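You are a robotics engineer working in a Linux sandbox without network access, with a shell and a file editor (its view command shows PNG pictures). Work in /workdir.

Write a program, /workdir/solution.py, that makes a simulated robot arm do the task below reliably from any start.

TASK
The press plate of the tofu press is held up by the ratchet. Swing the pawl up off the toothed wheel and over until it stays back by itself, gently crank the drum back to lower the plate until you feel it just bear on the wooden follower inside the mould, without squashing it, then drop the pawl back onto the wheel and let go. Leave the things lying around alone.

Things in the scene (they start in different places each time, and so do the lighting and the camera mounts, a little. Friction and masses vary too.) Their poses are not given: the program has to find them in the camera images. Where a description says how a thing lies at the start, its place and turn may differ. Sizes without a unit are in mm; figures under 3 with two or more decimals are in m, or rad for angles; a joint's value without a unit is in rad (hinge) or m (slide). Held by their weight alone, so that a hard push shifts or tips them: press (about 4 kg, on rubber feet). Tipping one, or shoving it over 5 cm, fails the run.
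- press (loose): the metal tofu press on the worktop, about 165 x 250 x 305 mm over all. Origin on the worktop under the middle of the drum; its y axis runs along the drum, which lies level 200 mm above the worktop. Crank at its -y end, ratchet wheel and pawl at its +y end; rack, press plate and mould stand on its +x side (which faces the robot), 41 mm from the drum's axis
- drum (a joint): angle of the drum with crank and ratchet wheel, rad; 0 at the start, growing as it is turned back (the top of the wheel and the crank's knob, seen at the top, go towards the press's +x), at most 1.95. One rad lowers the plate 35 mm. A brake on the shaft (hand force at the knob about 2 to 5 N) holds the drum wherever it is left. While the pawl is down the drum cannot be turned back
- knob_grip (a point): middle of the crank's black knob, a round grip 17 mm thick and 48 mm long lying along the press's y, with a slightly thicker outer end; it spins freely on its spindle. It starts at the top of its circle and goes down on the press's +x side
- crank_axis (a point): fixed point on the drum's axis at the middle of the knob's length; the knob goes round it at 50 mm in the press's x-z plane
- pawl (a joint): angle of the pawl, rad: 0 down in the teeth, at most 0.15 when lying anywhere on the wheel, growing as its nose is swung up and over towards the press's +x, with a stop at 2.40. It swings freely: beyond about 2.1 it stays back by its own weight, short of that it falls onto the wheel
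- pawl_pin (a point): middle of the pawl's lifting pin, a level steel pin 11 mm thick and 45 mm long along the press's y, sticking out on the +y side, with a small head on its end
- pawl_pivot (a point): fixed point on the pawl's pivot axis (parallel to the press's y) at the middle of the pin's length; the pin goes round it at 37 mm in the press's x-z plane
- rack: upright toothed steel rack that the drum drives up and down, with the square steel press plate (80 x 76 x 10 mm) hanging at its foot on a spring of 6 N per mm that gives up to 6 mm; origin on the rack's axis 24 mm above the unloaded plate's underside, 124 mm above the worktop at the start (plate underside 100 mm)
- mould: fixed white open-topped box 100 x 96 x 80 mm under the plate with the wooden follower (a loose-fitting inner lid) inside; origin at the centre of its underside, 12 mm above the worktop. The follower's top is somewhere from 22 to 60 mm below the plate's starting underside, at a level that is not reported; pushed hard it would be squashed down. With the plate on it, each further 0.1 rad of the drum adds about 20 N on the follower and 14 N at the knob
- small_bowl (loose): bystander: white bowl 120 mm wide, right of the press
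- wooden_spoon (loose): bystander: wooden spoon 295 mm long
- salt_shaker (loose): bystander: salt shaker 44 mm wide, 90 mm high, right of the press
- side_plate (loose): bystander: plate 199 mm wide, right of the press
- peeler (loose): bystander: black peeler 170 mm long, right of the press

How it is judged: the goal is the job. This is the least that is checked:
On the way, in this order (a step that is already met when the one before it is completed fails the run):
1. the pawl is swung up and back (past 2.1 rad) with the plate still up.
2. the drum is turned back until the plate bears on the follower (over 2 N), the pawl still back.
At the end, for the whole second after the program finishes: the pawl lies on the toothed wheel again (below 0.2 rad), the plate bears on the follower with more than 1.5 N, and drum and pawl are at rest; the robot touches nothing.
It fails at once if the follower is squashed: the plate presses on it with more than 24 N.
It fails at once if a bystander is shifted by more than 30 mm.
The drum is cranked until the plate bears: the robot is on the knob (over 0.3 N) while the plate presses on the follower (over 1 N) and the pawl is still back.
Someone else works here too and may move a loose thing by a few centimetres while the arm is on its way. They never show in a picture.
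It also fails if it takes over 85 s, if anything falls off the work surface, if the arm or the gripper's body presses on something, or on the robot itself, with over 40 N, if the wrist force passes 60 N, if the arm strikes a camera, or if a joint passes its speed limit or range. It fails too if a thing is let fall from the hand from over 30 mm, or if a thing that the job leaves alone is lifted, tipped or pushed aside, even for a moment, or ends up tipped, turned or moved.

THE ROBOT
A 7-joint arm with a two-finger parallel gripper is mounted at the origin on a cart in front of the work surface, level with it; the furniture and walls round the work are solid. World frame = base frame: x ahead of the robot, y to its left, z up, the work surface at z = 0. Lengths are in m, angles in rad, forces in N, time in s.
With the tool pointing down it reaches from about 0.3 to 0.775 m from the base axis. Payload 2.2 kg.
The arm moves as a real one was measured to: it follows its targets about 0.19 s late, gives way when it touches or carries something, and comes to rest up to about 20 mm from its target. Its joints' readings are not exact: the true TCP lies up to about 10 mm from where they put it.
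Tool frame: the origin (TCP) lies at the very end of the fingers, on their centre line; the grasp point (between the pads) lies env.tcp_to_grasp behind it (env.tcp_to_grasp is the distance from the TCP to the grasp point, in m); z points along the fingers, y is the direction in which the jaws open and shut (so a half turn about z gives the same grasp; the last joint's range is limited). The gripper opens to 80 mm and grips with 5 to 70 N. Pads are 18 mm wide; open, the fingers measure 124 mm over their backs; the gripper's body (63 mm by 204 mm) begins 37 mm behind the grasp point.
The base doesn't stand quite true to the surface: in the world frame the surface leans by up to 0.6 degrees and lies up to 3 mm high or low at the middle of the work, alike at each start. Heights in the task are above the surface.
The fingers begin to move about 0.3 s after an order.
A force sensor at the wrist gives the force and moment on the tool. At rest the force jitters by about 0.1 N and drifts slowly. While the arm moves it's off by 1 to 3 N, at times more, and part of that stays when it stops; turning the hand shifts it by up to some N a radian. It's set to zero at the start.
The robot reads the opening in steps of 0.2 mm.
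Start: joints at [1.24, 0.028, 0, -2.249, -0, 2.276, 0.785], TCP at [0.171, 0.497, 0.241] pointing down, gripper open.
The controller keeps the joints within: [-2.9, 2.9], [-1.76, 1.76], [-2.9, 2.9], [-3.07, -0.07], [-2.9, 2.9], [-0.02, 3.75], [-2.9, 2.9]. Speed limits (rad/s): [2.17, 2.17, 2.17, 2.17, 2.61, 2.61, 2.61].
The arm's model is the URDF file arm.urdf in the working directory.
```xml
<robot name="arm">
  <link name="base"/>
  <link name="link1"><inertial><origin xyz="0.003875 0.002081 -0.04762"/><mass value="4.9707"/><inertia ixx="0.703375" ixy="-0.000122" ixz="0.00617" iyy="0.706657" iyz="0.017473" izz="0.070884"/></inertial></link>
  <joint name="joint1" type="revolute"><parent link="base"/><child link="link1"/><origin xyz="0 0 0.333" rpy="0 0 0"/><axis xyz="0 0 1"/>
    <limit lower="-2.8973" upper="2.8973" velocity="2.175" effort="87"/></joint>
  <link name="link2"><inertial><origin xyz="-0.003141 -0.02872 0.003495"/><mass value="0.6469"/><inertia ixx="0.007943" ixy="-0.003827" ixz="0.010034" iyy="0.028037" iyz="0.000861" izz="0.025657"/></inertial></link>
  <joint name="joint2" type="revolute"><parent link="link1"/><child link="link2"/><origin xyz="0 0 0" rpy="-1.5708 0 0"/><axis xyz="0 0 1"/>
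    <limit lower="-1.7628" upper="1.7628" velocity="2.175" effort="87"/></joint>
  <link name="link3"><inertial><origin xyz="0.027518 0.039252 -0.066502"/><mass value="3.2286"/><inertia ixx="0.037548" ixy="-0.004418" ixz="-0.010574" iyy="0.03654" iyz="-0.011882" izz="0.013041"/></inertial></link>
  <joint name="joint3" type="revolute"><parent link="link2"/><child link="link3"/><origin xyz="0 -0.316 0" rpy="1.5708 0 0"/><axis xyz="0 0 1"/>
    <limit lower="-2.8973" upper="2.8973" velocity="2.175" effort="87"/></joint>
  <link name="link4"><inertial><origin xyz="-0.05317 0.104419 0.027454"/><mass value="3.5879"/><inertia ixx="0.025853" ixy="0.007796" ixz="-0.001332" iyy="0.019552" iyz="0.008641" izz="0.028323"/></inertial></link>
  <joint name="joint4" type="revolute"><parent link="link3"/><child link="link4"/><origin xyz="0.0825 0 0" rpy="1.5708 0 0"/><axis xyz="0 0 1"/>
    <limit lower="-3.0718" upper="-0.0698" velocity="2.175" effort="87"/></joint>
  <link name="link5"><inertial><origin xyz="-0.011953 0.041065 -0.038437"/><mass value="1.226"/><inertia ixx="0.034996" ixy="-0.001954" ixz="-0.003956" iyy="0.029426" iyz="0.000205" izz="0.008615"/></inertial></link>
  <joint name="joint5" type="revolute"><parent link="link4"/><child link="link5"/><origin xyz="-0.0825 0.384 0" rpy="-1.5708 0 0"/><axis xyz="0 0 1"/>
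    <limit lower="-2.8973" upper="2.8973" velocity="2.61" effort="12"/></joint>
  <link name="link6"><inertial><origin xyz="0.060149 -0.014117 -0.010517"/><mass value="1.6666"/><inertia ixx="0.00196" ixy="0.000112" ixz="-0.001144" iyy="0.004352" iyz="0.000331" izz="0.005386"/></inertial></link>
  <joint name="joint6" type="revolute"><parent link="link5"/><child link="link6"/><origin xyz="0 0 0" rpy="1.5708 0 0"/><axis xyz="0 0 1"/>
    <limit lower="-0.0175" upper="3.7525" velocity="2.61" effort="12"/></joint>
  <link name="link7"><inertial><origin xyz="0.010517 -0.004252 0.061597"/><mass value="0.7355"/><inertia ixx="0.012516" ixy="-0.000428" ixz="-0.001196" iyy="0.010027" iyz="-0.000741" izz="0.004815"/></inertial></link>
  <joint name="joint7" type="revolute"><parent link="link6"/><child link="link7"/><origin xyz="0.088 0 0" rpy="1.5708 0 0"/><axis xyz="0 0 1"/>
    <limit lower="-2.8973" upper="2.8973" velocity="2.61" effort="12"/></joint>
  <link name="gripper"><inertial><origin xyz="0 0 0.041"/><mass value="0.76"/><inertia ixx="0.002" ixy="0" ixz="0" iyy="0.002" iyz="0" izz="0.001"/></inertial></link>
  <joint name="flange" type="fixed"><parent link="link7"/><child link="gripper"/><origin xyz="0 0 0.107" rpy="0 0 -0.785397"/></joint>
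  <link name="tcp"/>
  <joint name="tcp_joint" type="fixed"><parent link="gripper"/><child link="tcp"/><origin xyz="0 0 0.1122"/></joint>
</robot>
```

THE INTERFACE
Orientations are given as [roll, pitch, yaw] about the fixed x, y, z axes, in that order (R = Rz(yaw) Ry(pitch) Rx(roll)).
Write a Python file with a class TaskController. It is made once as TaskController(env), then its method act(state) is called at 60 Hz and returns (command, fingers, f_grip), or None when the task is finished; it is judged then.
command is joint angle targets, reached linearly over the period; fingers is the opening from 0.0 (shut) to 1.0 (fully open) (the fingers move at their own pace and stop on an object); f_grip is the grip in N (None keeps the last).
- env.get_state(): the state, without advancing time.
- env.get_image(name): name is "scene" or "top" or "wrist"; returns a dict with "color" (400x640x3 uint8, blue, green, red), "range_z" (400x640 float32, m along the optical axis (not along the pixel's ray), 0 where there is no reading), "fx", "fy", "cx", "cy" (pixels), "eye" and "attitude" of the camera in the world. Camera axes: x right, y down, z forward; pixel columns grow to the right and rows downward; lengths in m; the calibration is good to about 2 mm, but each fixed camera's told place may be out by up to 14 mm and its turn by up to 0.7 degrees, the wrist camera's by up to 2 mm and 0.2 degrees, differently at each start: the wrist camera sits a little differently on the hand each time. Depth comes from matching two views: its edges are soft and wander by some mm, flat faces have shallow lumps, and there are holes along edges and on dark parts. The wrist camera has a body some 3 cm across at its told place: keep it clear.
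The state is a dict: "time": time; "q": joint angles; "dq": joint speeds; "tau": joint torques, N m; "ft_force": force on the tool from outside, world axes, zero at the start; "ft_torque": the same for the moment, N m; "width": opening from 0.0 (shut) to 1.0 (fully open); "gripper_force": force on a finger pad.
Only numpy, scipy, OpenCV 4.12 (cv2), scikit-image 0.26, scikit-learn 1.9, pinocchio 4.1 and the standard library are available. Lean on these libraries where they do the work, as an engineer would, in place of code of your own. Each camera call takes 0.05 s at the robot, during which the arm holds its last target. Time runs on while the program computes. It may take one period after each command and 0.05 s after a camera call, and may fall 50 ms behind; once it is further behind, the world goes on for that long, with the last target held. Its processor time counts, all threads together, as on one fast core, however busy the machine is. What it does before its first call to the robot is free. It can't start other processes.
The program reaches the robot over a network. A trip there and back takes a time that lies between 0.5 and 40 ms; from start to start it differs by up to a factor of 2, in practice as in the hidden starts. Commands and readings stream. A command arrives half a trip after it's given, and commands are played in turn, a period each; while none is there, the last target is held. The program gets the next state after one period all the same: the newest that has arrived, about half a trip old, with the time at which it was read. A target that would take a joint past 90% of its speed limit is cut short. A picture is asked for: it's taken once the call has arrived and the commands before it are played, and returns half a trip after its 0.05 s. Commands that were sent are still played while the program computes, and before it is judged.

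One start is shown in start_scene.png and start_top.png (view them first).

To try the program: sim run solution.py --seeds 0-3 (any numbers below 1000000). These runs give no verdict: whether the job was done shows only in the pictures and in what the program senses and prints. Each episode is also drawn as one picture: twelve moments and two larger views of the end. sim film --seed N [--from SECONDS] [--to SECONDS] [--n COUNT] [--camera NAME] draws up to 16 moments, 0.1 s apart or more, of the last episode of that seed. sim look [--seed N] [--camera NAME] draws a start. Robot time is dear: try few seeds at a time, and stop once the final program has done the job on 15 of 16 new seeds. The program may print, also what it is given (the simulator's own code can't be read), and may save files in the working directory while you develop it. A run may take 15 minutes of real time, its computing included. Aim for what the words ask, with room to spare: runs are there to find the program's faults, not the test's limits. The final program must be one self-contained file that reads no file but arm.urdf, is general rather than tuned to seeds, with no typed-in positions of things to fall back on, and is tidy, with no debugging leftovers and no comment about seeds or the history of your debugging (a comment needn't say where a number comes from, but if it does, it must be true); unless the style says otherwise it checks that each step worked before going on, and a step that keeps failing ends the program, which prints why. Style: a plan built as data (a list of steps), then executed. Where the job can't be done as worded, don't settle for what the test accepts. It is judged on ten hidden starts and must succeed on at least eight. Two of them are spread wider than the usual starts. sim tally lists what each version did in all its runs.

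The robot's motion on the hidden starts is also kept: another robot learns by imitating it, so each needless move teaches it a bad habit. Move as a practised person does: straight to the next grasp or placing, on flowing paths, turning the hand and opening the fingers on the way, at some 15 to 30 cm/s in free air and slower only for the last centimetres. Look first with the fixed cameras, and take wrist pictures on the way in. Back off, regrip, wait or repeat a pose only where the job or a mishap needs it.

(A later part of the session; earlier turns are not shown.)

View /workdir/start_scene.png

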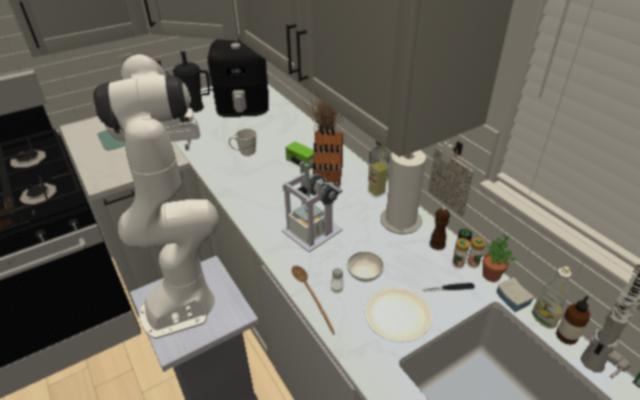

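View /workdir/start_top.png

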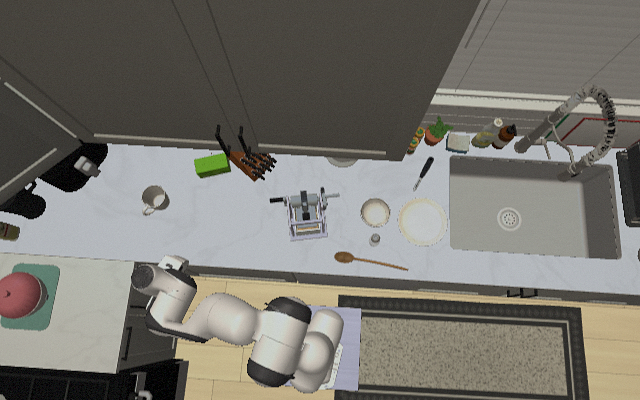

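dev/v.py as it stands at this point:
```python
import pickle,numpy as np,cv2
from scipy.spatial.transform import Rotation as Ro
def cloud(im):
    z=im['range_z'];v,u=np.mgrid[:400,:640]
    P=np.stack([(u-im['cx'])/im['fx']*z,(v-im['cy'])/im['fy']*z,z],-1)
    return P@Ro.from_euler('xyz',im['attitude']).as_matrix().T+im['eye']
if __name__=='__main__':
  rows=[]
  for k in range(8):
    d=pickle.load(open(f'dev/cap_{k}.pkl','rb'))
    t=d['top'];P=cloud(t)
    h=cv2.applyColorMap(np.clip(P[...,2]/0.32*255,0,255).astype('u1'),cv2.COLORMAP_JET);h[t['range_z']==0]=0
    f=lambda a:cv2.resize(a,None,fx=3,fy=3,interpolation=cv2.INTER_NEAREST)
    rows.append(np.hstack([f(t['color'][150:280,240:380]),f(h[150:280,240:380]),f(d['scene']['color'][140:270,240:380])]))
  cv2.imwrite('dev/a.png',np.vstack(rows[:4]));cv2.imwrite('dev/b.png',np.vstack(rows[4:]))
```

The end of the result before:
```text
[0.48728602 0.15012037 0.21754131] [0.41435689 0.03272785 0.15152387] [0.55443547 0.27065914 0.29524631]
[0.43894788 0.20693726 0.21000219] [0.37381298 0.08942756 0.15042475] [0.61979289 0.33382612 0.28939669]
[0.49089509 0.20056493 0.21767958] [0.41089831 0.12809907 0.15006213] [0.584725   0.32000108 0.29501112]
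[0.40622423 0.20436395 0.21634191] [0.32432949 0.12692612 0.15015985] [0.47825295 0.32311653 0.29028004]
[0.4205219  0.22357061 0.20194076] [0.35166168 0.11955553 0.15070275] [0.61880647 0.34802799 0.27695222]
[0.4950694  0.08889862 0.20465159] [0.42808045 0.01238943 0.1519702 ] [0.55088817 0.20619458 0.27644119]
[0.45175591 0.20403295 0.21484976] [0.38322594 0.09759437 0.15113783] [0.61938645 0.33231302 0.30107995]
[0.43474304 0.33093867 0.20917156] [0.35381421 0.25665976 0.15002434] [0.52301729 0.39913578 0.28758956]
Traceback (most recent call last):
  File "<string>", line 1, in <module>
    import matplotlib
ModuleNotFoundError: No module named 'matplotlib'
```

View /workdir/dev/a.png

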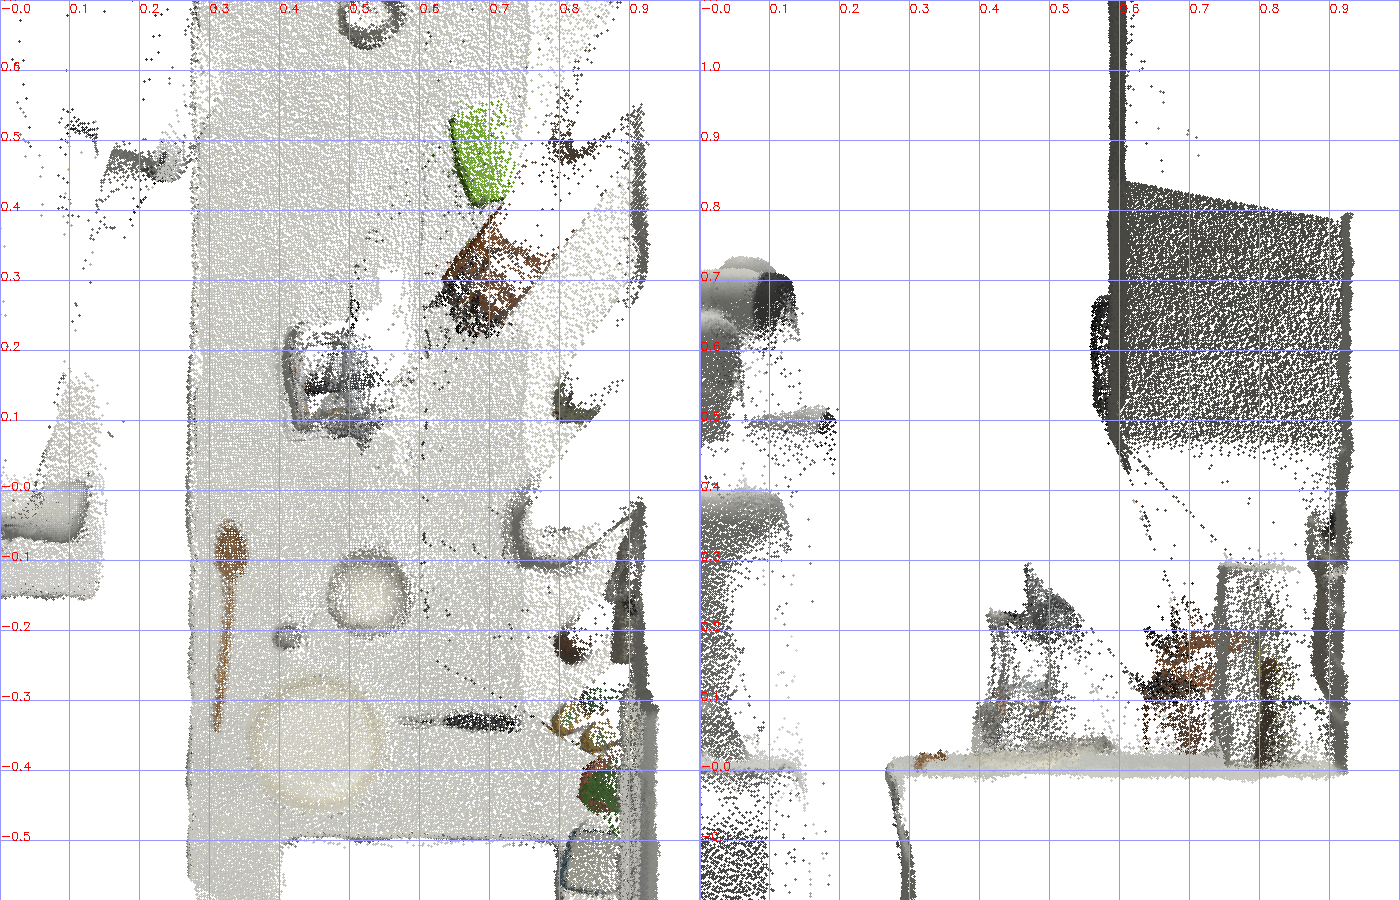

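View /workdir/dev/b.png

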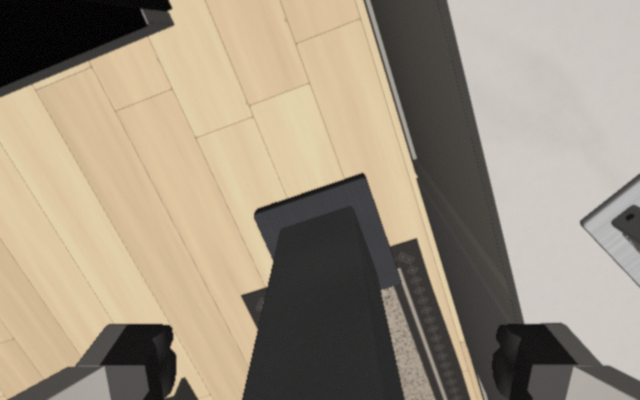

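```bash
cd /workdir; cat > dev/survey.py <<'E'
import numpy as np, pickle, pinocchio as pin
from scipy.spatial.transform import Rotation as Ro, Slerp
M=pin.buildModelFromUrdf('arm.urdf');D=M.createData();F=M.getFrameId('tcp')
def fk(q):
    pin.framesForwardKinematics(M,D,q);return D.oMf[F].translation.copy(),D.oMf[F].rotation.copy()
def ik(q,p,R):
    q=q.copy()
    for _ in range(3):
        a,A=fk(q);e=np.r_[p-a,pin.log3(R@A.T)]
        J=pin.computeFrameJacobian(M,D,q,F,pin.LOCAL_WORLD_ALIGNED)
        Ji=J.T@np.linalg.inv(J@J.T+1e-5*np.eye(6));n=np.zeros(7);n[2]=-0.02*q[2]
        q+=Ji@e+n-Ji@J@n
    return q
def ori(yaw,tilt,lean):
    return Ro.from_euler('z',yaw,degrees=True)*Ro.from_euler('y',-tilt,degrees=True)*Ro.from_euler('x',lean,degrees=True)*Ro.from_euler('xyz',[180,0,90],degrees=True)
class TaskController:
    def __init__(s,env):
        s.env=env;s.st=env.get_state();s.q=s.st['q'].copy();s.log=[];s.ims=[];s.g=s.run();s.w=1.
    def move(s,p,R,T,lin=False):
        a,A=fk(s.q);sl=Slerp([0,1],Ro.concatenate([Ro.from_matrix(A),R]));n=int(T*60)
        for i in range(1,n+1):
            u=i/n
            if not lin:u=u**3*(10-15*u+6*u*u)
            s.q=ik(s.q,a+(np.array(p)-a)*u,sl(min(u,1)).as_matrix());yield
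    def wait(s,T):
        for i in range(int(T*60)):yield
    def snap(s):
        s0=s.st;im=s.env.get_image('wrist');s.ims.append((im,s0,s.env.get_state()))
    def run(s):
        s.top=s.env.get_image('top')
        for p,o,T in [((.33,.36,.38),(0,15,0),1.6),((.42,.27,.38),(0,25,0),1.2),((.44,.15,.40),(0,30,0),1.2),((.46,.04,.36),(0,30,20),1.2),((.48,.02,.31),(0,30,20),1),
                      ((.46,-.06,.30),(0,20,55),1.6),((.44,.0,.40),(0,30,20),1.6),((.46,.27,.40),(0,30,-15),1.8),((.47,.29,.31),(0,25,-15),1.2),((.44,.36,.28),(0,20,-35),1.3)]:
            yield from s.move(p,ori(*o),T);yield from s.wait(.6);s.snap()
        yield from s.move((.40,.36,.28),ori(0,20,-15),1.2);yield from s.wait(.6)
        yield from s.move((.37,.36,.25),ori(0,20,-15),4,True);yield from s.wait(.6)
        s.w=0.;yield from s.wait(1.5);s.snap()
        pickle.dump((s.log,s.ims,s.top),open('/workdir/dev/survey.pkl','wb'))
    def act(s,st):
        s.st=st
        try: next(s.g)
        except StopIteration: return None
        s.log.append((st,s.q.copy()));return s.q,s.w,10
E
python - <<'E'
import sys;sys.path.insert(0,'dev')
from survey import *
print(ori(0,30,20).as_matrix().round(2))
E
sim run dev/survey.py --seeds 0-0
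```

```text
[[-0.17  0.87  0.47]
 [ 0.94 -0.    0.34]
 [ 0.3   0.5  -0.81]]
seed 0: ran (29.67 s, 0.06 s of it while the program computed)
  peaks (forces smoothed over 0.04 s; joint_speed as a share of its limit): {'wrist_N': 1.29, 'joint_speed': 0.65}
seed 0 drawn, picture: /workdir/pics/film_9_0.png
1 run
```

```bash
cd /workdir; cat > dev/s1.py <<'E'
import sys;sys.path.insert(0,'dev')
from survey import *
from v import cloud
import cv2
np.set_printoptions(precision=4,suppress=True,linewidth=160)
log,ims,top=pickle.load(open('dev/survey.pkl','rb'))
rows=[]
for im,s0,s1 in ims:
    p,R=fk(s1['q']);Rc=Ro.from_euler('xyz',im['attitude']).as_matrix()
    print(round(s0['time'],2),round(s1['time'],2),R.T@(im['eye']-p),Ro.from_matrix(R.T@Rc).as_euler('xyz',degrees=True),s1['ft_force'])
    P=cloud(im);h=cv2.applyColorMap(np.clip(P[...,2]/0.32*255,0,255).astype('u1'),cv2.COLORMAP_JET);h[im['range_z']==0]=0
    rows.append(np.hstack([im['color'],h]))
cv2.imwrite('dev/a.png',np.vstack(rows[1:5]));cv2.imwrite('dev/b.png',np.vstack([rows[i] for i in (5,7,8,9)]))
for st,q in log[::20]:
    print(round(st['time'],2),((fk(st['q'])[0]-fk(q)[0])*1e3).round(1),((st['q']-q)*1e3).round(1),st['ft_force'].round(1),round(st['width'],3))
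E
python dev/s1.py
```

View /workdir/dev/a.png

View /workdir/dev/b.png

View /workdir/pics/film_9_0.png

```text
2.26 2.32 [ 0.0695 -0.0053 -0.0924] [-19.2118  -0.0547  89.9856] [-0.5327  0.3345 -0.4781]
4.12 4.17 [ 0.0695 -0.0053 -0.0924] [-19.2118  -0.0549  89.9857] [-0.7983  0.1812 -0.1182]
5.97 6.03 [ 0.0695 -0.0053 -0.0924] [-19.2118  -0.0548  89.9856] [-0.4376  0.1135 -0.2256]
7.83 7.9 [ 0.0695 -0.0053 -0.0924] [-19.2117  -0.0536  89.985 ] [-0.833   0.2745  0.302 ]
9.5 9.56 [ 0.0695 -0.0053 -0.0924] [-19.2119  -0.055   89.9854] [-0.8622  0.2467  0.8176]
11.76 11.82 [ 0.0695 -0.0053 -0.0924] [-19.2119  -0.0552  89.9854] [-1.2259 -0.7261  1.3251]
14.02 14.07 [ 0.0695 -0.0053 -0.0924] [-19.2118  -0.0548  89.9859] [-0.8695  0.0749  0.5343]
16.48 16.54 [ 0.0695 -0.0053 -0.0924] [-19.2123  -0.0581  89.9825] [-0.5751 -0.1112 -0.4964]
18.34 18.4 [ 0.0695 -0.0053 -0.0924] [-19.2117  -0.0548  89.9854] [-0.1279  0.0141 -0.6184]
20.3 20.36 [ 0.0695 -0.0053 -0.0924] [-19.2113  -0.0545  89.9856] [-0.414   0.1325 -1.0904]
28.26 28.32 [ 0.0695 -0.0053 -0.0924] [-19.2118  -0.0546  89.9856] [-0.766  -0.0039 -0.8882]
0.0 [-0.  0. -0.] [-0.  0.  0.  0.  0.  0.  0.] [0. 0. 0.] 1.001
0.39 [-11.4   9.6 -11.8] [12.7 35.   8.8 11.7 24.7 16.6 30.6] [-0.5  0.   0.4] 1.001
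0.72 [-30.8  38.7 -40.8] [ 48.6 129.3  19.7  45.1  67.   63.5 107.5] [-1.5 -0.4 -0.9] 1.001
1.06 [-28.3  44.  -40.7] [ 59.3 128.9  14.8  41.8  66.4  46.3 136.4] [-0.5  1.1 -0.1] 1.001
1.39 [-11.   24.3 -20.2] [43.6 63.7 -7.1 18.9 31.5 22.8 84. ] [-0.3  0.5 -0. ] 1.001
1.73 [ 4.1  7.5 -4.8] [ 25.   26.2 -26.9  13.2   9.6  18.5  17.6] [-0.4  0.2 -0.2] 1.001
2.06 [ 3.1  7.4 -5.4] [ 16.5  25.4 -16.7  10.9   9.6  18.5  12.8] [-0.6  0.5 -0.3] 1.001
2.45 [ 1.6  8.9 -5.4] [ 31.5  26.9 -26.8  13.4   8.   14.6  18. ] [-0.7  0.5 -0.5] 1.001
2.78 [-17.7  27.7  -5.8] [ 64.6  51.9  -6.   51.9  44.4 -46.4  44.9] [-0.1  0.8 -1.4] 1.001
3.12 [-21.1  32.2  -5. ] [ 68.9  50.8  10.7  61.6  52.  -84.7  52.1] [-0.1  0.2 -0.6] 1.001
3.45 [-1.5  9.2 -5.7] [ 37.8  33.7 -17.8  32.   14.4 -37.6  25.5] [-0.6 -0.4  0.4] 1.001
3.78 [ 3.7  2.9 -6. ] [ 18.5  30.8 -17.   23.4   8.9 -18.4  13.1] [-0.7 -0.3 -0.2] 1.001
4.12 [ 3.1  3.8 -5.9] [ 20.2  30.6 -16.3  23.5   8.2 -18.6  13.7] [-0.7 -0.1 -0.2] 1.001
4.51 [ 1.  20.1 -8.7] [ 49.2  62.2 -12.9  50.6   6.4 -32.3  45.3] [-0.6  0.5 -0.3] 1.001
4.84 [  1.   44.  -13.1] [ 61.5 110.5  24.9  86.4  20.2 -49.4  83.3] [-0.7  0.5 -0.2] 1.001
5.17 [ 4.7 23.2 -8.2] [ 49.5  70.9   0.6  56.3   4.  -40.4  60.2] [-0.9 -2.1 -0.7] 1.001
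5.51 [ 4.4  0.5 -4.2] [ 22.9  26.7 -20.4  21.8 -12.9 -21.5  24.4] [-0.7 -0.6  0. ] 1.001
5.84 [ 3.5  1.3 -4.8] [ 20.1  25.4 -15.6  18.6 -12.9 -19.1  23.3] [-0.2 -0.  -0.2] 1.001
6.23 [ 2.7  6.  -2.9] [ 36.7  30.1 -14.3  30.6 -41.7 -38.9  59.7] [-0.7  0.1 -0. ] 1.001
6.57 [ 0.3 34.6  6. ] [  -3.    57.1  113.7   76.4 -120.3  -95.5  212.3] [-1.8  0.2 -0.2] 1.001
6.9 [ 3.1 22.6  4.7] [ -37.2   42.8  113.1   38.2 -166.3  -36.5  236.8] [-1.4 -0.7  2.2] 1.001
7.23 [ 2.3 -0.7 -3.7] [  47.9    6.6  -49.7   11.2 -104.6   -7.6   92.6] [-0.7 -0.1  0. ] 1.001
7.57 [ 1.3 -0.  -2.3] [ 18.1   7.4 -19.5   7.5 -22.9  -7.6  24.1] [-0.8  0.2  0.6] 1.001
7.97 [ 1.1  0.4 -2.3] [ 46.    0.2 -47.9   5.8 -57.5  -3.9  49.9] [-0.8  0.1  0.4] 1.001
8.3 [-5.5  6.7 13. ] [  59.4  -48.6  -51.8   -0.2 -110.   -26.7  111.6] [-0.7  0.   1. ] 1.001
8.63 [-10.4   7.7  15.3] [  49.3  -68.6  -47.9  -15.4 -116.4  -36.4  117.1] [-0.7 -1.2 -0.2] 1.001
8.97 [-7.2  1.7 -5.9] [ 49.3 -14.1 -52.3 -19.4 -46.1  -2.5  39.5] [-1.4 -0.8  0.7] 1.001
9.3 [-4.5  0.9 -6.6] [ 16.1  -0.7 -16.9 -11.5 -22.7  -2.5  23.9] [-1.  -0.2  0.7] 1.001
9.69 [-4.3  1.5 -6.4] [ 52.8  -4.5 -50.3 -15.6 -50.   11.8  46.4] [-0.8  0.1  0.6] 1.001
10.03 [-2.  10.6 -5.2] [ 66.5 -18.5   4.  -48.6 -86.3 132.  117. ] [-1.3  1.4 -0.4] 1.001
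10.36 [-3.  21.2 -4.2] [101.6 -78.   31.2 -92.4 -69.9 234.1 125.5] [-1.1 -0.6  0.8] 1.001
10.69 [-6.6 17.1 -1.1] [ 115.2 -118.1  -21.5 -107.1  -37.5  203.3   73.2] [-0.4 -0.9  2.6] 1.001
11.03 [-6.6  2.8 -5. ] [ 87.9 -50.  -65.6 -53.8 -19.5  81.5  22.9] [-1.1 -1.6  1.9] 1.001
11.36 [-2.8 -1.1 -9.5] [ 23.9  -1.1 -18.1 -16.3 -14.   32.    9.7] [-1.6 -0.7  1.4] 1.001
11.69 [-2.1 -0.3 -8.9] [ 21.   -0.7 -12.9 -14.2 -13.9  31.1   9.7] [-1.6 -0.5  1.7] 1.001
12.08 [ -1.2  -2.6 -13.1] [ 48.2  28.  -50.1   2.7 -12.9   6.3  -1.3] [-1.4 -0.8  1.6] 1.001
12.42 [  8.5 -14.1 -30. ] [   7.4  169.7  -64.4   91.5    6.1 -119.7  -81.6] [-2.1 -0.3  0.8] 1.001
12.75 [ 20.5 -18.2 -32.9] [ -28.   217.1  -63.6  115.3   60.1 -148.9 -143.1] [-2.3 -1.2  2. ] 1.001
13.08 [ 14.3  -8.1 -17.5] [ -32.7  122.3  -29.1   66.    74.2  -91.  -116.4] [-0.1  0.4  1.8] 1.001
13.42 [ 4.8  0.2 -3.8] [-42.1  32.9  24.   25.8  42.6 -40.8 -51.5] [-1.3  0.6  1.1] 1.001
13.75 [ 3.1  0.5 -4.2] [-19.4  24.   11.5  14.9  19.9 -21.5 -31.8] [-1.2 -0.   0.6] 1.001
14.14 [ 3.  -0.1 -4.3] [-33.   23.4  21.3  15.9  28.6 -27.  -39. ] [-0.9  0.1  0.3] 1.001
14.47 [  2.2 -20.1  -4.4] [ -51.8   37.5  -29.1   29.2   59.   -70.9 -121.5] [-1.  -0.4  0.7] 1.001
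14.81 [  3.2 -49.9  -5.5] [ -18.7   35.9 -145.1   13.4  145.3  -82.2 -277. ] [-0.4  0.1  1.5] 1.001
15.14 [ -6.6 -54.2  -8.8] [  28.9  -50.6 -150.7 -100.   239.7   30.5 -332.6] [-2.2  0.6 -0.2] 1.001
15.47 [-14.  -34.9  -6.3] [ -62.4 -161.6  -10.3 -161.1  231.6  140.6 -238.1] [-0.7  0.6 -0.5] 1.001
15.81 [-8.7 -8.7 -2.7] [-187.4  -95.2  154.   -74.5  105.7   84.9  -89.2] [-0.7  0.6 -0.2] 1.001
16.14 [-0.6 -0.3 -7.4] [-18.7  -6.3   9.5 -24.2  20.   38.3 -24.6] [ 0.   0.2 -0.7] 1.001
16.48 [ 0.4 -0.1 -8.2] [-29.5  -2.9  18.8 -21.5  22.1  38.8 -26.9] [-0.5  0.3 -0.5] 1.001
16.88 [-2.1 -3.8  6.6] [-128.   -39.   108.3  -21.8   48.5   34.4  -54.6] [-0.3 -0.1 -0.2] 1.001
17.21 [-5.7 -8.3 26. ] [-82.4 -69.7  71.4 -17.2  35.5  -4.7 -54.6] [-0.2 -0.4 -0.7] 1.001
17.54 [-7.  -8.4 10.7] [-53.  -42.   49.5 -20.1  22.  -18.1 -34.1] [-0.2  0.9 -1.8] 1.001
17.88 [-4.3 -4.7 -7.1] [-22.9  -1.1  18.9 -13.7  17.6  -3.5 -23.2] [-0.3  0.3 -1.2] 1.001
18.21 [-3.6 -3.6 -5.9] [-15.9  -0.3  12.6 -10.1  17.6  -3.5 -23.2] [-0.7  0.1 -0.7] 1.001
18.6 [-2.5 -6.1 -4.8] [-37.3  -9.6  24.5 -20.9  21.4  15.1 -31.7] [-0.6  0.  -0.2] 1.001
18.93 [  2.7 -21.    2.3] [ -68.5  -84.1    1.2 -107.7   27.2  145.8  -66.2] [ 0.  -0.2 -1.2] 1.001
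19.27 [  0.4 -25.8   5.5] [ -66.  -126.4    0.8 -153.8   15.3  167.7  -49.4] [-1.7 -0.3 -1.2] 1.001
19.6 [-3.8 -8.4 -3.6] [-38.1 -53.   20.7 -78.4   6.6  77.6 -17. ] [-0.   0.6 -1.9] 1.001
19.93 [-0.8 -0.5 -9. ] [-17.   -4.3  10.9 -25.3   5.3  38.2 -11.9] [-0.4 -0.1 -1.5] 1.001
20.27 [ 0.3 -0.8 -7.7] [-17.   -4.2   9.1 -22.1   5.3  36.4 -11.9] [-0.3  0.  -1.2] 1.001
20.66 [ 5.1 -0.9 -7.6] [-20.   29.7  16.4  21.   -9.1 -13.5 -10.5] [-0.3 -0.2 -1.4] 1.001
20.99 [21.2  6.9 -9. ] [  -4.8  132.4   16.   151.4  -40.9 -138.    -1.4] [-0.2 -0.5 -1.1] 1.001
21.32 [18.   9.6 -7.6] [   1.9  107.4   10.4  121.5  -34.4 -103.2   17.7] [-0.3 -0.4 -0.8] 1.001
21.66 [ 5.1  3.8 -4.5] [  1.3  35.8   5.   33.9 -18.2 -26.3  20.7] [-0.8  0.2 -0.9] 1.001
21.99 [ 3.5  2.8 -5.1] [  1.3  29.5   4.4  24.2 -17.1 -19.3  20.7] [-0.2  0.  -0.5] 1.001
22.32 [ 4.8  2.8 -3.8] [ -0.7  30.1   4.6  28.3 -16.1 -21.4  17.1] [-0.3  0.3 -0.5] 1.001
22.66 [ 6.2  2.2 -3.7] [ -4.2  31.4   5.   30.1 -14.3 -20.7  10.5] [-0.6  0.  -0.6] 1.001
22.99 [ 7.3  1.5 -4. ] [ -7.5  32.5   5.1  30.8 -12.5 -19.3   3.8] [-0.7  0.3 -0.6] 1.001
23.32 [ 8.3  1.  -4.3] [-10.3  33.5   5.2  31.6 -10.7 -18.2  -2.9] [-0.7  0.2 -0.6] 1.001
23.66 [ 8.4  1.2 -4.4] [-10.7  34.5   5.2  32.6  -8.8 -18.2  -9.6] [-0.7 -0.2 -0.8] 1.001
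23.99 [ 8.5  1.2 -4.4] [-11.3  34.7   5.3  33.   -6.9 -18.2 -16.4] [-0.6  0.  -0.7] 1.001
24.32 [ 8.5  1.1 -4.3] [-11.7  34.4   5.3  33.1  -5.1 -18.2 -21.6] [-0.3 -0.2 -0. ] 1.001
24.66 [ 8.3  1.2 -4.4] [-11.7  34.4   5.2  33.   -3.2 -18.2 -22.5] [-0.6  0.6 -0.5] 1.001
24.99 [ 8.1  1.3 -4.5] [-11.8  34.3   5.2  33.   -1.3 -18.2 -23.2] [-0.8 -0.4 -0.7] 1.001
25.32 [ 7.8  1.4 -4.6] [-11.8  34.3   5.2  32.9   0.7 -18.2 -23.9] [-0.8  0.2 -0.5] 1.001
25.66 [ 7.6  1.4 -4.6] [-11.9  34.2   5.2  32.9   2.6 -18.2 -24.6] [-0.5  0.3 -0.7] 1.001
25.99 [ 7.4  1.5 -4.7] [-11.9  34.1   5.2  32.9   4.6 -18.2 -25.3] [-0.7 -0.1 -0.3] 1.001
26.32 [ 5.9  1.5 -6. ] [-10.2  33.9   5.2  29.2   5.5 -16.  -22.5] [-0.8 -0.2 -0.7] 1.001
26.66 [ 5.5  1.5 -6.3] [ -9.8  33.4   5.2  28.1   5.4 -15.5 -21.8] [-0.6  0.1 -0.4] 1.001
26.99 [ 5.5  1.5 -6.2] [ -9.8  33.3   5.2  28.1   5.5 -15.5 -21.8] [-0.9 -0.1 -0.9] 1.001
27.32 [ 5.5  1.5 -6.2] [ -9.8  33.3   5.2  28.    5.5 -15.5 -21.8] [-0.3 -0.1 -0.4] 0.733
27.66 [ 5.5  1.5 -6.2] [ -9.8  33.3   5.2  28.    5.5 -15.5 -21.8] [-0.5 -0.1 -0.7] 0.318
27.99 [ 5.5  1.5 -6.2] [ -9.8  33.3   5.2  28.    5.5 -15.5 -21.8] [-0.6 -0.2 -0.9] 0.005
```

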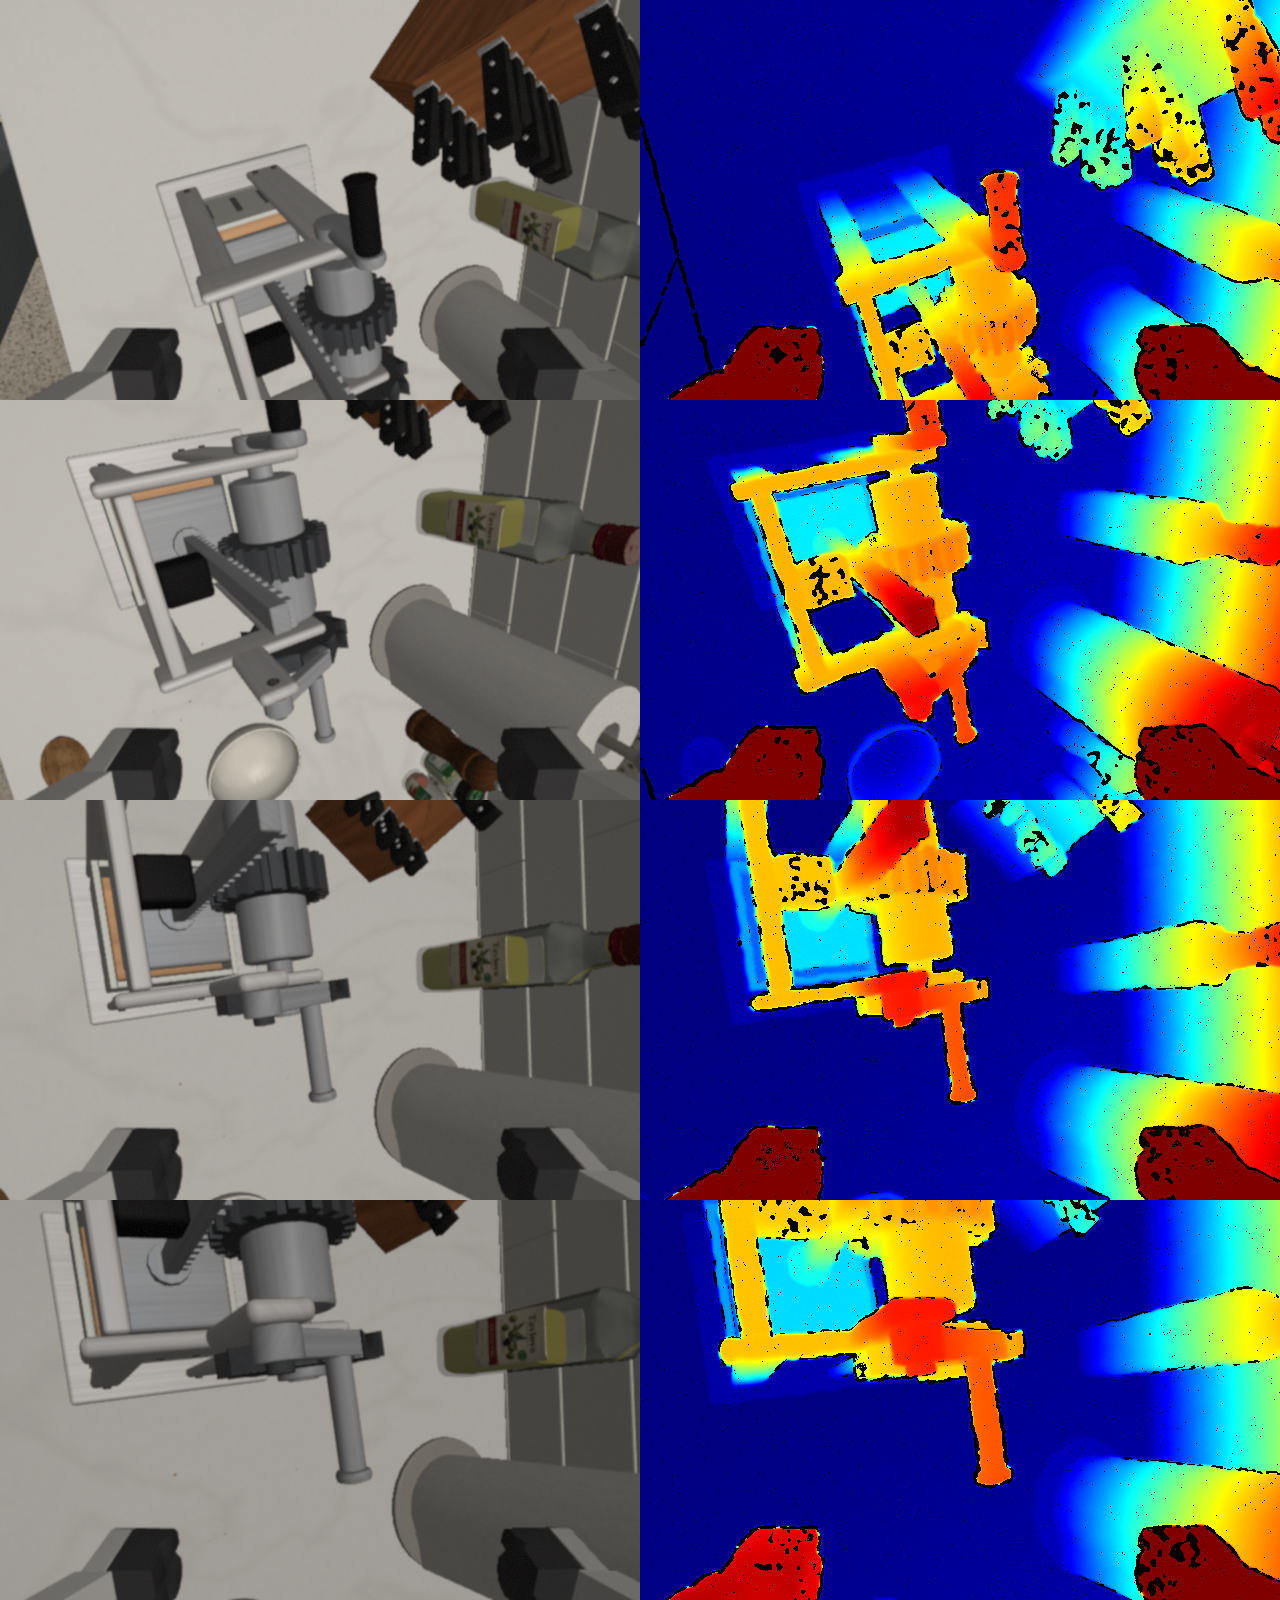

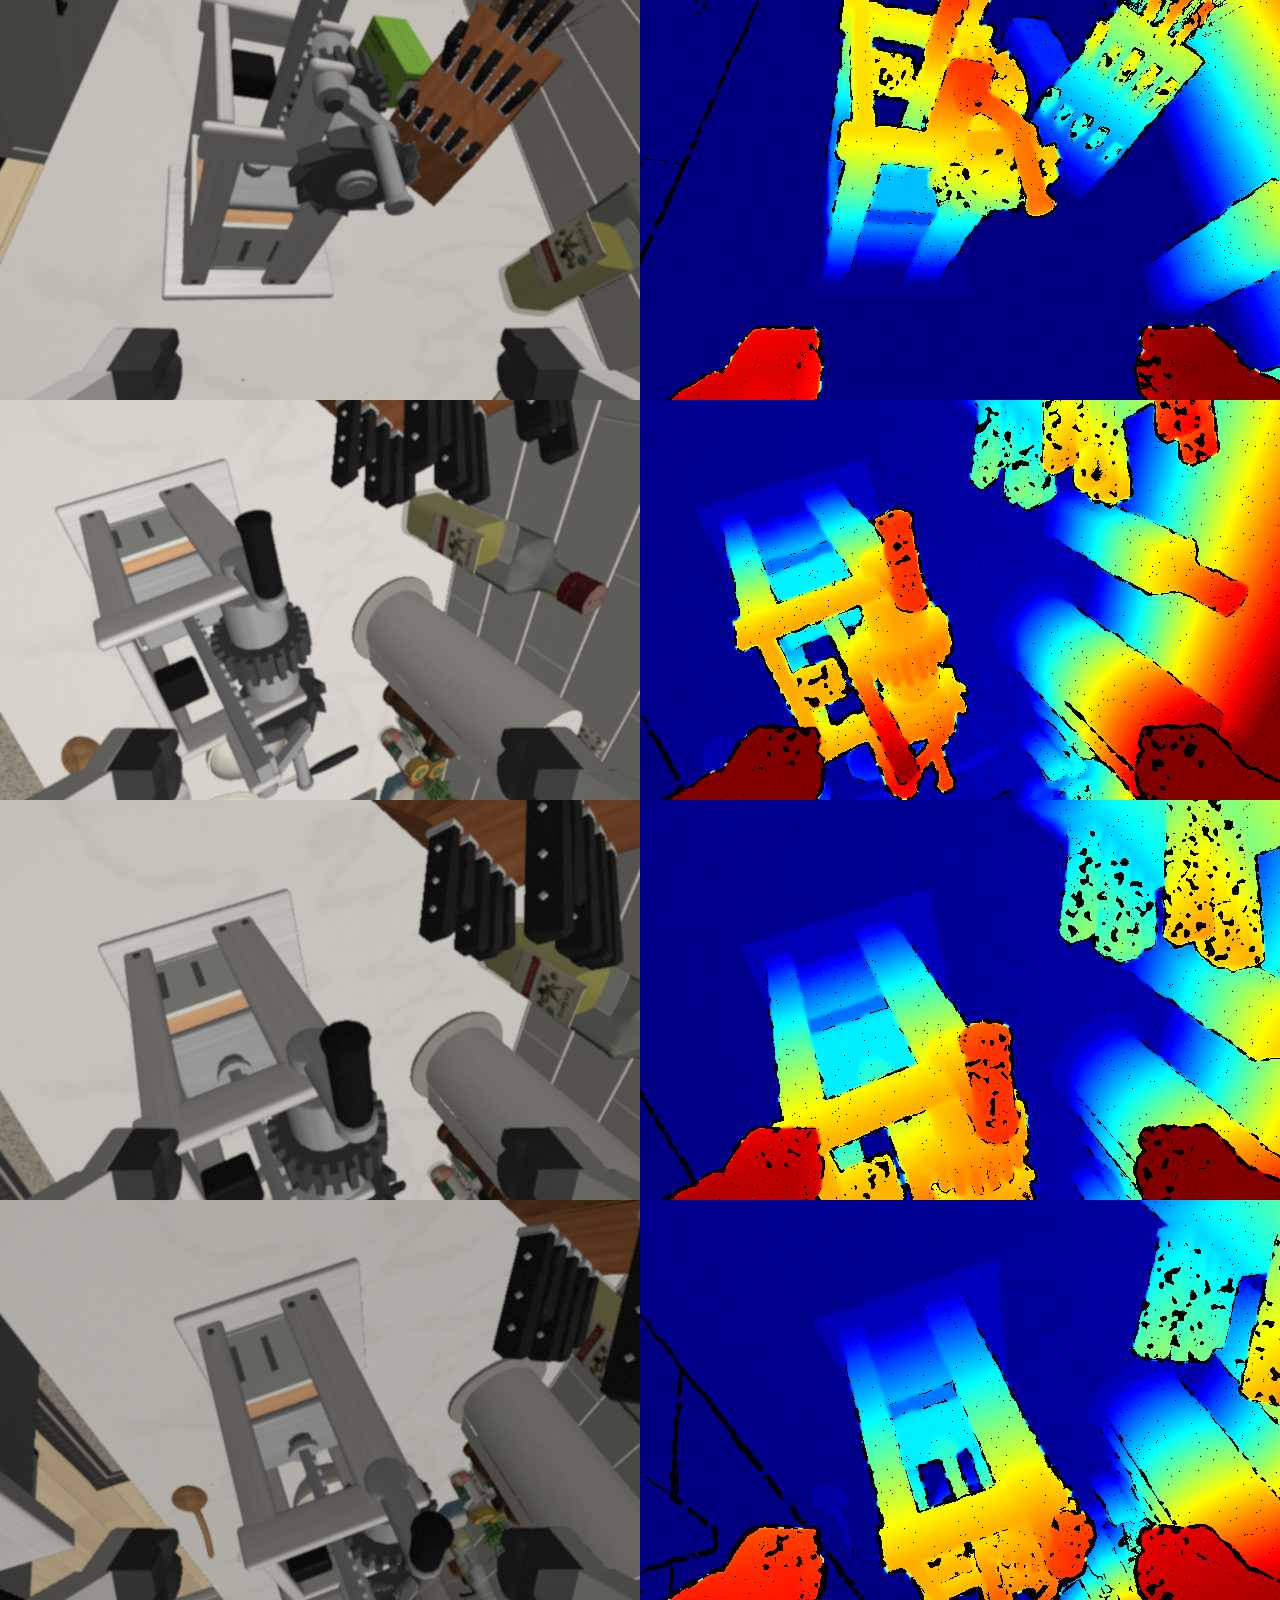

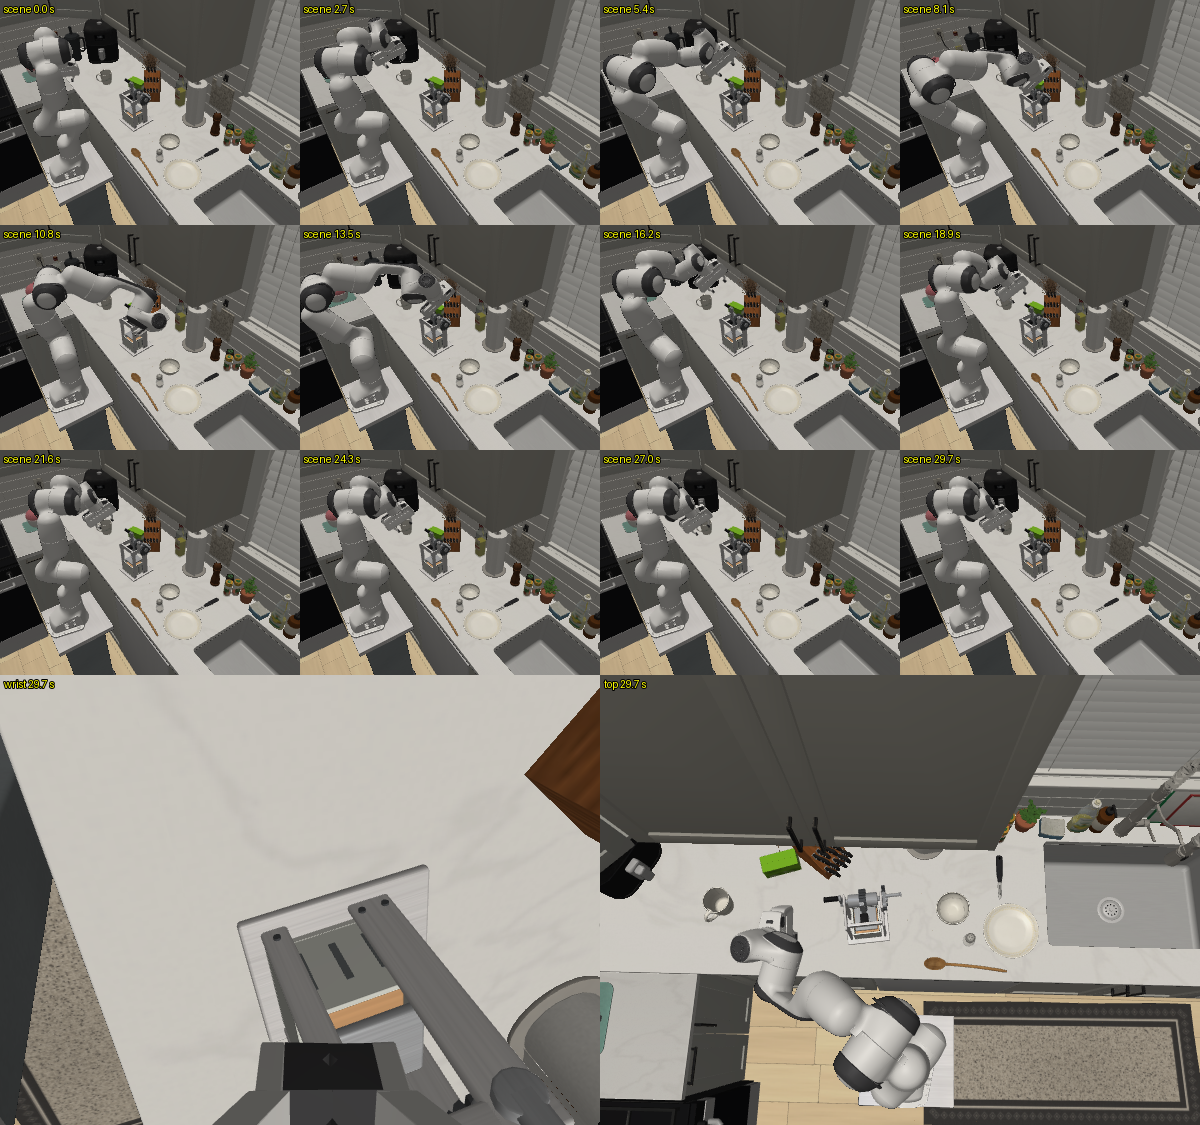

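```bash
cd /workdir; cat > dev/s2.py <<'E'
import sys;sys.path.insert(0,'dev')
from survey import *
from v import cloud
import cv2
from scipy.spatial import cKDTree
np.set_printoptions(precision=4,suppress=True,linewidth=160)
log,ims,top=pickle.load(open('dev/survey.pkl','rb'))
def clean(im):
    z=im['range_z'];k=np.ones((5,5),'u1');zz=np.where(z>0,z,np.nan)
    hi=cv2.dilate(z,k);lo=cv2.erode(np.where(z>0,z,9).astype('f4'),k)
    return (z>.11)&(hi-lo<.012)
def ortho(P,C,fn,S=3.2):
    out=[]
    for a,b,c,sg,ra,rb in[(1,0,2,1,(-150,150),(-70,130)),(0,2,1,1,(-70,130),(130,320)),(0,2,1,-1,(-70,130),(130,320)),(1,2,0,1,(-150,150),(130,320))]:
        im=np.full((640,int((ra[1]-ra[0])*S),3),(255,235,220),'u1');i=np.argsort(sg*P[:,c])
        u=((P[i,a]*1e3-ra[0])*S).astype(int);v=((rb[1]-P[i,b]*1e3)*S).astype(int);m=(u>=0)&(v>=0)&(u<im.shape[1]-1)&(v<639)
        im[v[m],u[m]]=C[i][m]
        for g in range(-200,400,20):
            x=int((g-ra[0])*S);y=int((rb[1]-g)*S)
            cv2.line(im,(x,0),(x,2000),(120,220,120),1);cv2.line(im,(0,y),(2000,y),(120,220,120),1)
            cv2.putText(im,f'{g}',(x,12),0,.4,(0,0,255));cv2.putText(im,f'{g}',(0,y),0,.4,(0,0,255))
        out.append(im)
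    cv2.imwrite(fn,np.vstack([np.hstack(out[:2]),np.hstack([out[3],out[2]])]))
if __name__=='__main__':
  cl=[]
  for im,_,_ in ims:
    P=cloud(im);m=clean(im)
    t=m&(abs(P[...,2])<.012)&(P[...,0]>.3)&(P[...,0]<.7);T=P[t]
    for _ in range(3):
        c=np.linalg.lstsq(np.c_[T[:,:2]-[.5,.15],np.ones(len(T))],T[:,2],rcond=None)[0];T=T[abs(np.c_[T[:,:2]-[.5,.15],np.ones(len(T))]@c-T[:,2])<.002]
    print(c)
    m&=(np.hypot(P[...,0]-.48,P[...,1]-.155)<.15)&(P[...,0]<.58)&(P[...,2]>.02)&(P[...,2]<.315)
    cl.append((P[m],im['color'][m]))
  # chain-register by translation + yaw, point to plane
  ref=cl[2][0];refc=cl[2][1]
  for k in (3,4,1,7,8,5):
    P=cl[k][0].copy();tr=cKDTree(ref);tot=np.zeros(6)
    for it in range(15):
        S=P[::15];d,i=tr.query(S,k=25);N=ref[i]-ref[i].mean(1,keepdims=True);n=np.linalg.eigh(np.einsum('nki,nkj->nij',N,N))[1][:,:,0]
        m=d[:,0]<(.005 if it<6 else .002);r=((ref[i[:,0]]-S)*n).sum(1)[m];c=np.array([.5,.15,.2])
        x=np.linalg.lstsq(np.c_[n,np.cross(S-c,n)][m],r,rcond=None)[0];P=Ro.from_rotvec(x[3:]).apply(P-c)+c+x[:3];tot+=x
    print(k,tot,r.std(),m.mean());ref=np.vstack([ref,P]);refc=np.vstack([refc,cl[k][1]])
  np.savez('dev/ref.npz',P=ref,C=refc)
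  yaw=np.pi+.1;Q=Ro.from_euler('z',-yaw).apply(ref-[.51,.155,0]);ortho(Q,refc,'dev/a.png')
E
python dev/s2.py
```

View /workdir/dev/a.png

```text
[0.0235 0.0049 0.0072]
[ 0.0226 -0.0019  0.0067]
[ 0.0214 -0.0077  0.0056]
[ 0.0235 -0.0172  0.001 ]
[ 0.0197 -0.0191 -0.0002]
[ 0.0097 -0.0189 -0.0092]
[ 0.0148 -0.0247 -0.002 ]
[ 0.0189 -0.0055  0.0074]
[ 0.0186 -0.0006  0.0062]
[0.0176 0.003  0.0065]
[0.0169 0.0059 0.0056]
3 [0.0018 0.0064 0.0047 0.0096 0.0001 0.0082] 0.0005261630801694993 0.5984724495362793
4 [ 0.0039  0.0066  0.0062  0.012  -0.0022  0.0054] 0.0004613406368892461 0.9186143572621035
1 [-0.0032 -0.0025 -0.0011 -0.0058  0.0032  0.005 ] 0.0004934689856965252 0.6332307692307693
7 [-0.0027 -0.0014 -0.0016 -0.0054 -0.0047 -0.    ] 0.00047683882189455707 0.9227076332213154
8 [-0.0027 -0.0036 -0.0004 -0.0094 -0.0026 -0.0034] 0.00043463853352811464 0.9367794719226479
5 [ 0.0072  0.0088  0.0158  0.0167 -0.0137  0.0089] 0.0005354439074133901 0.4918582375478927
```

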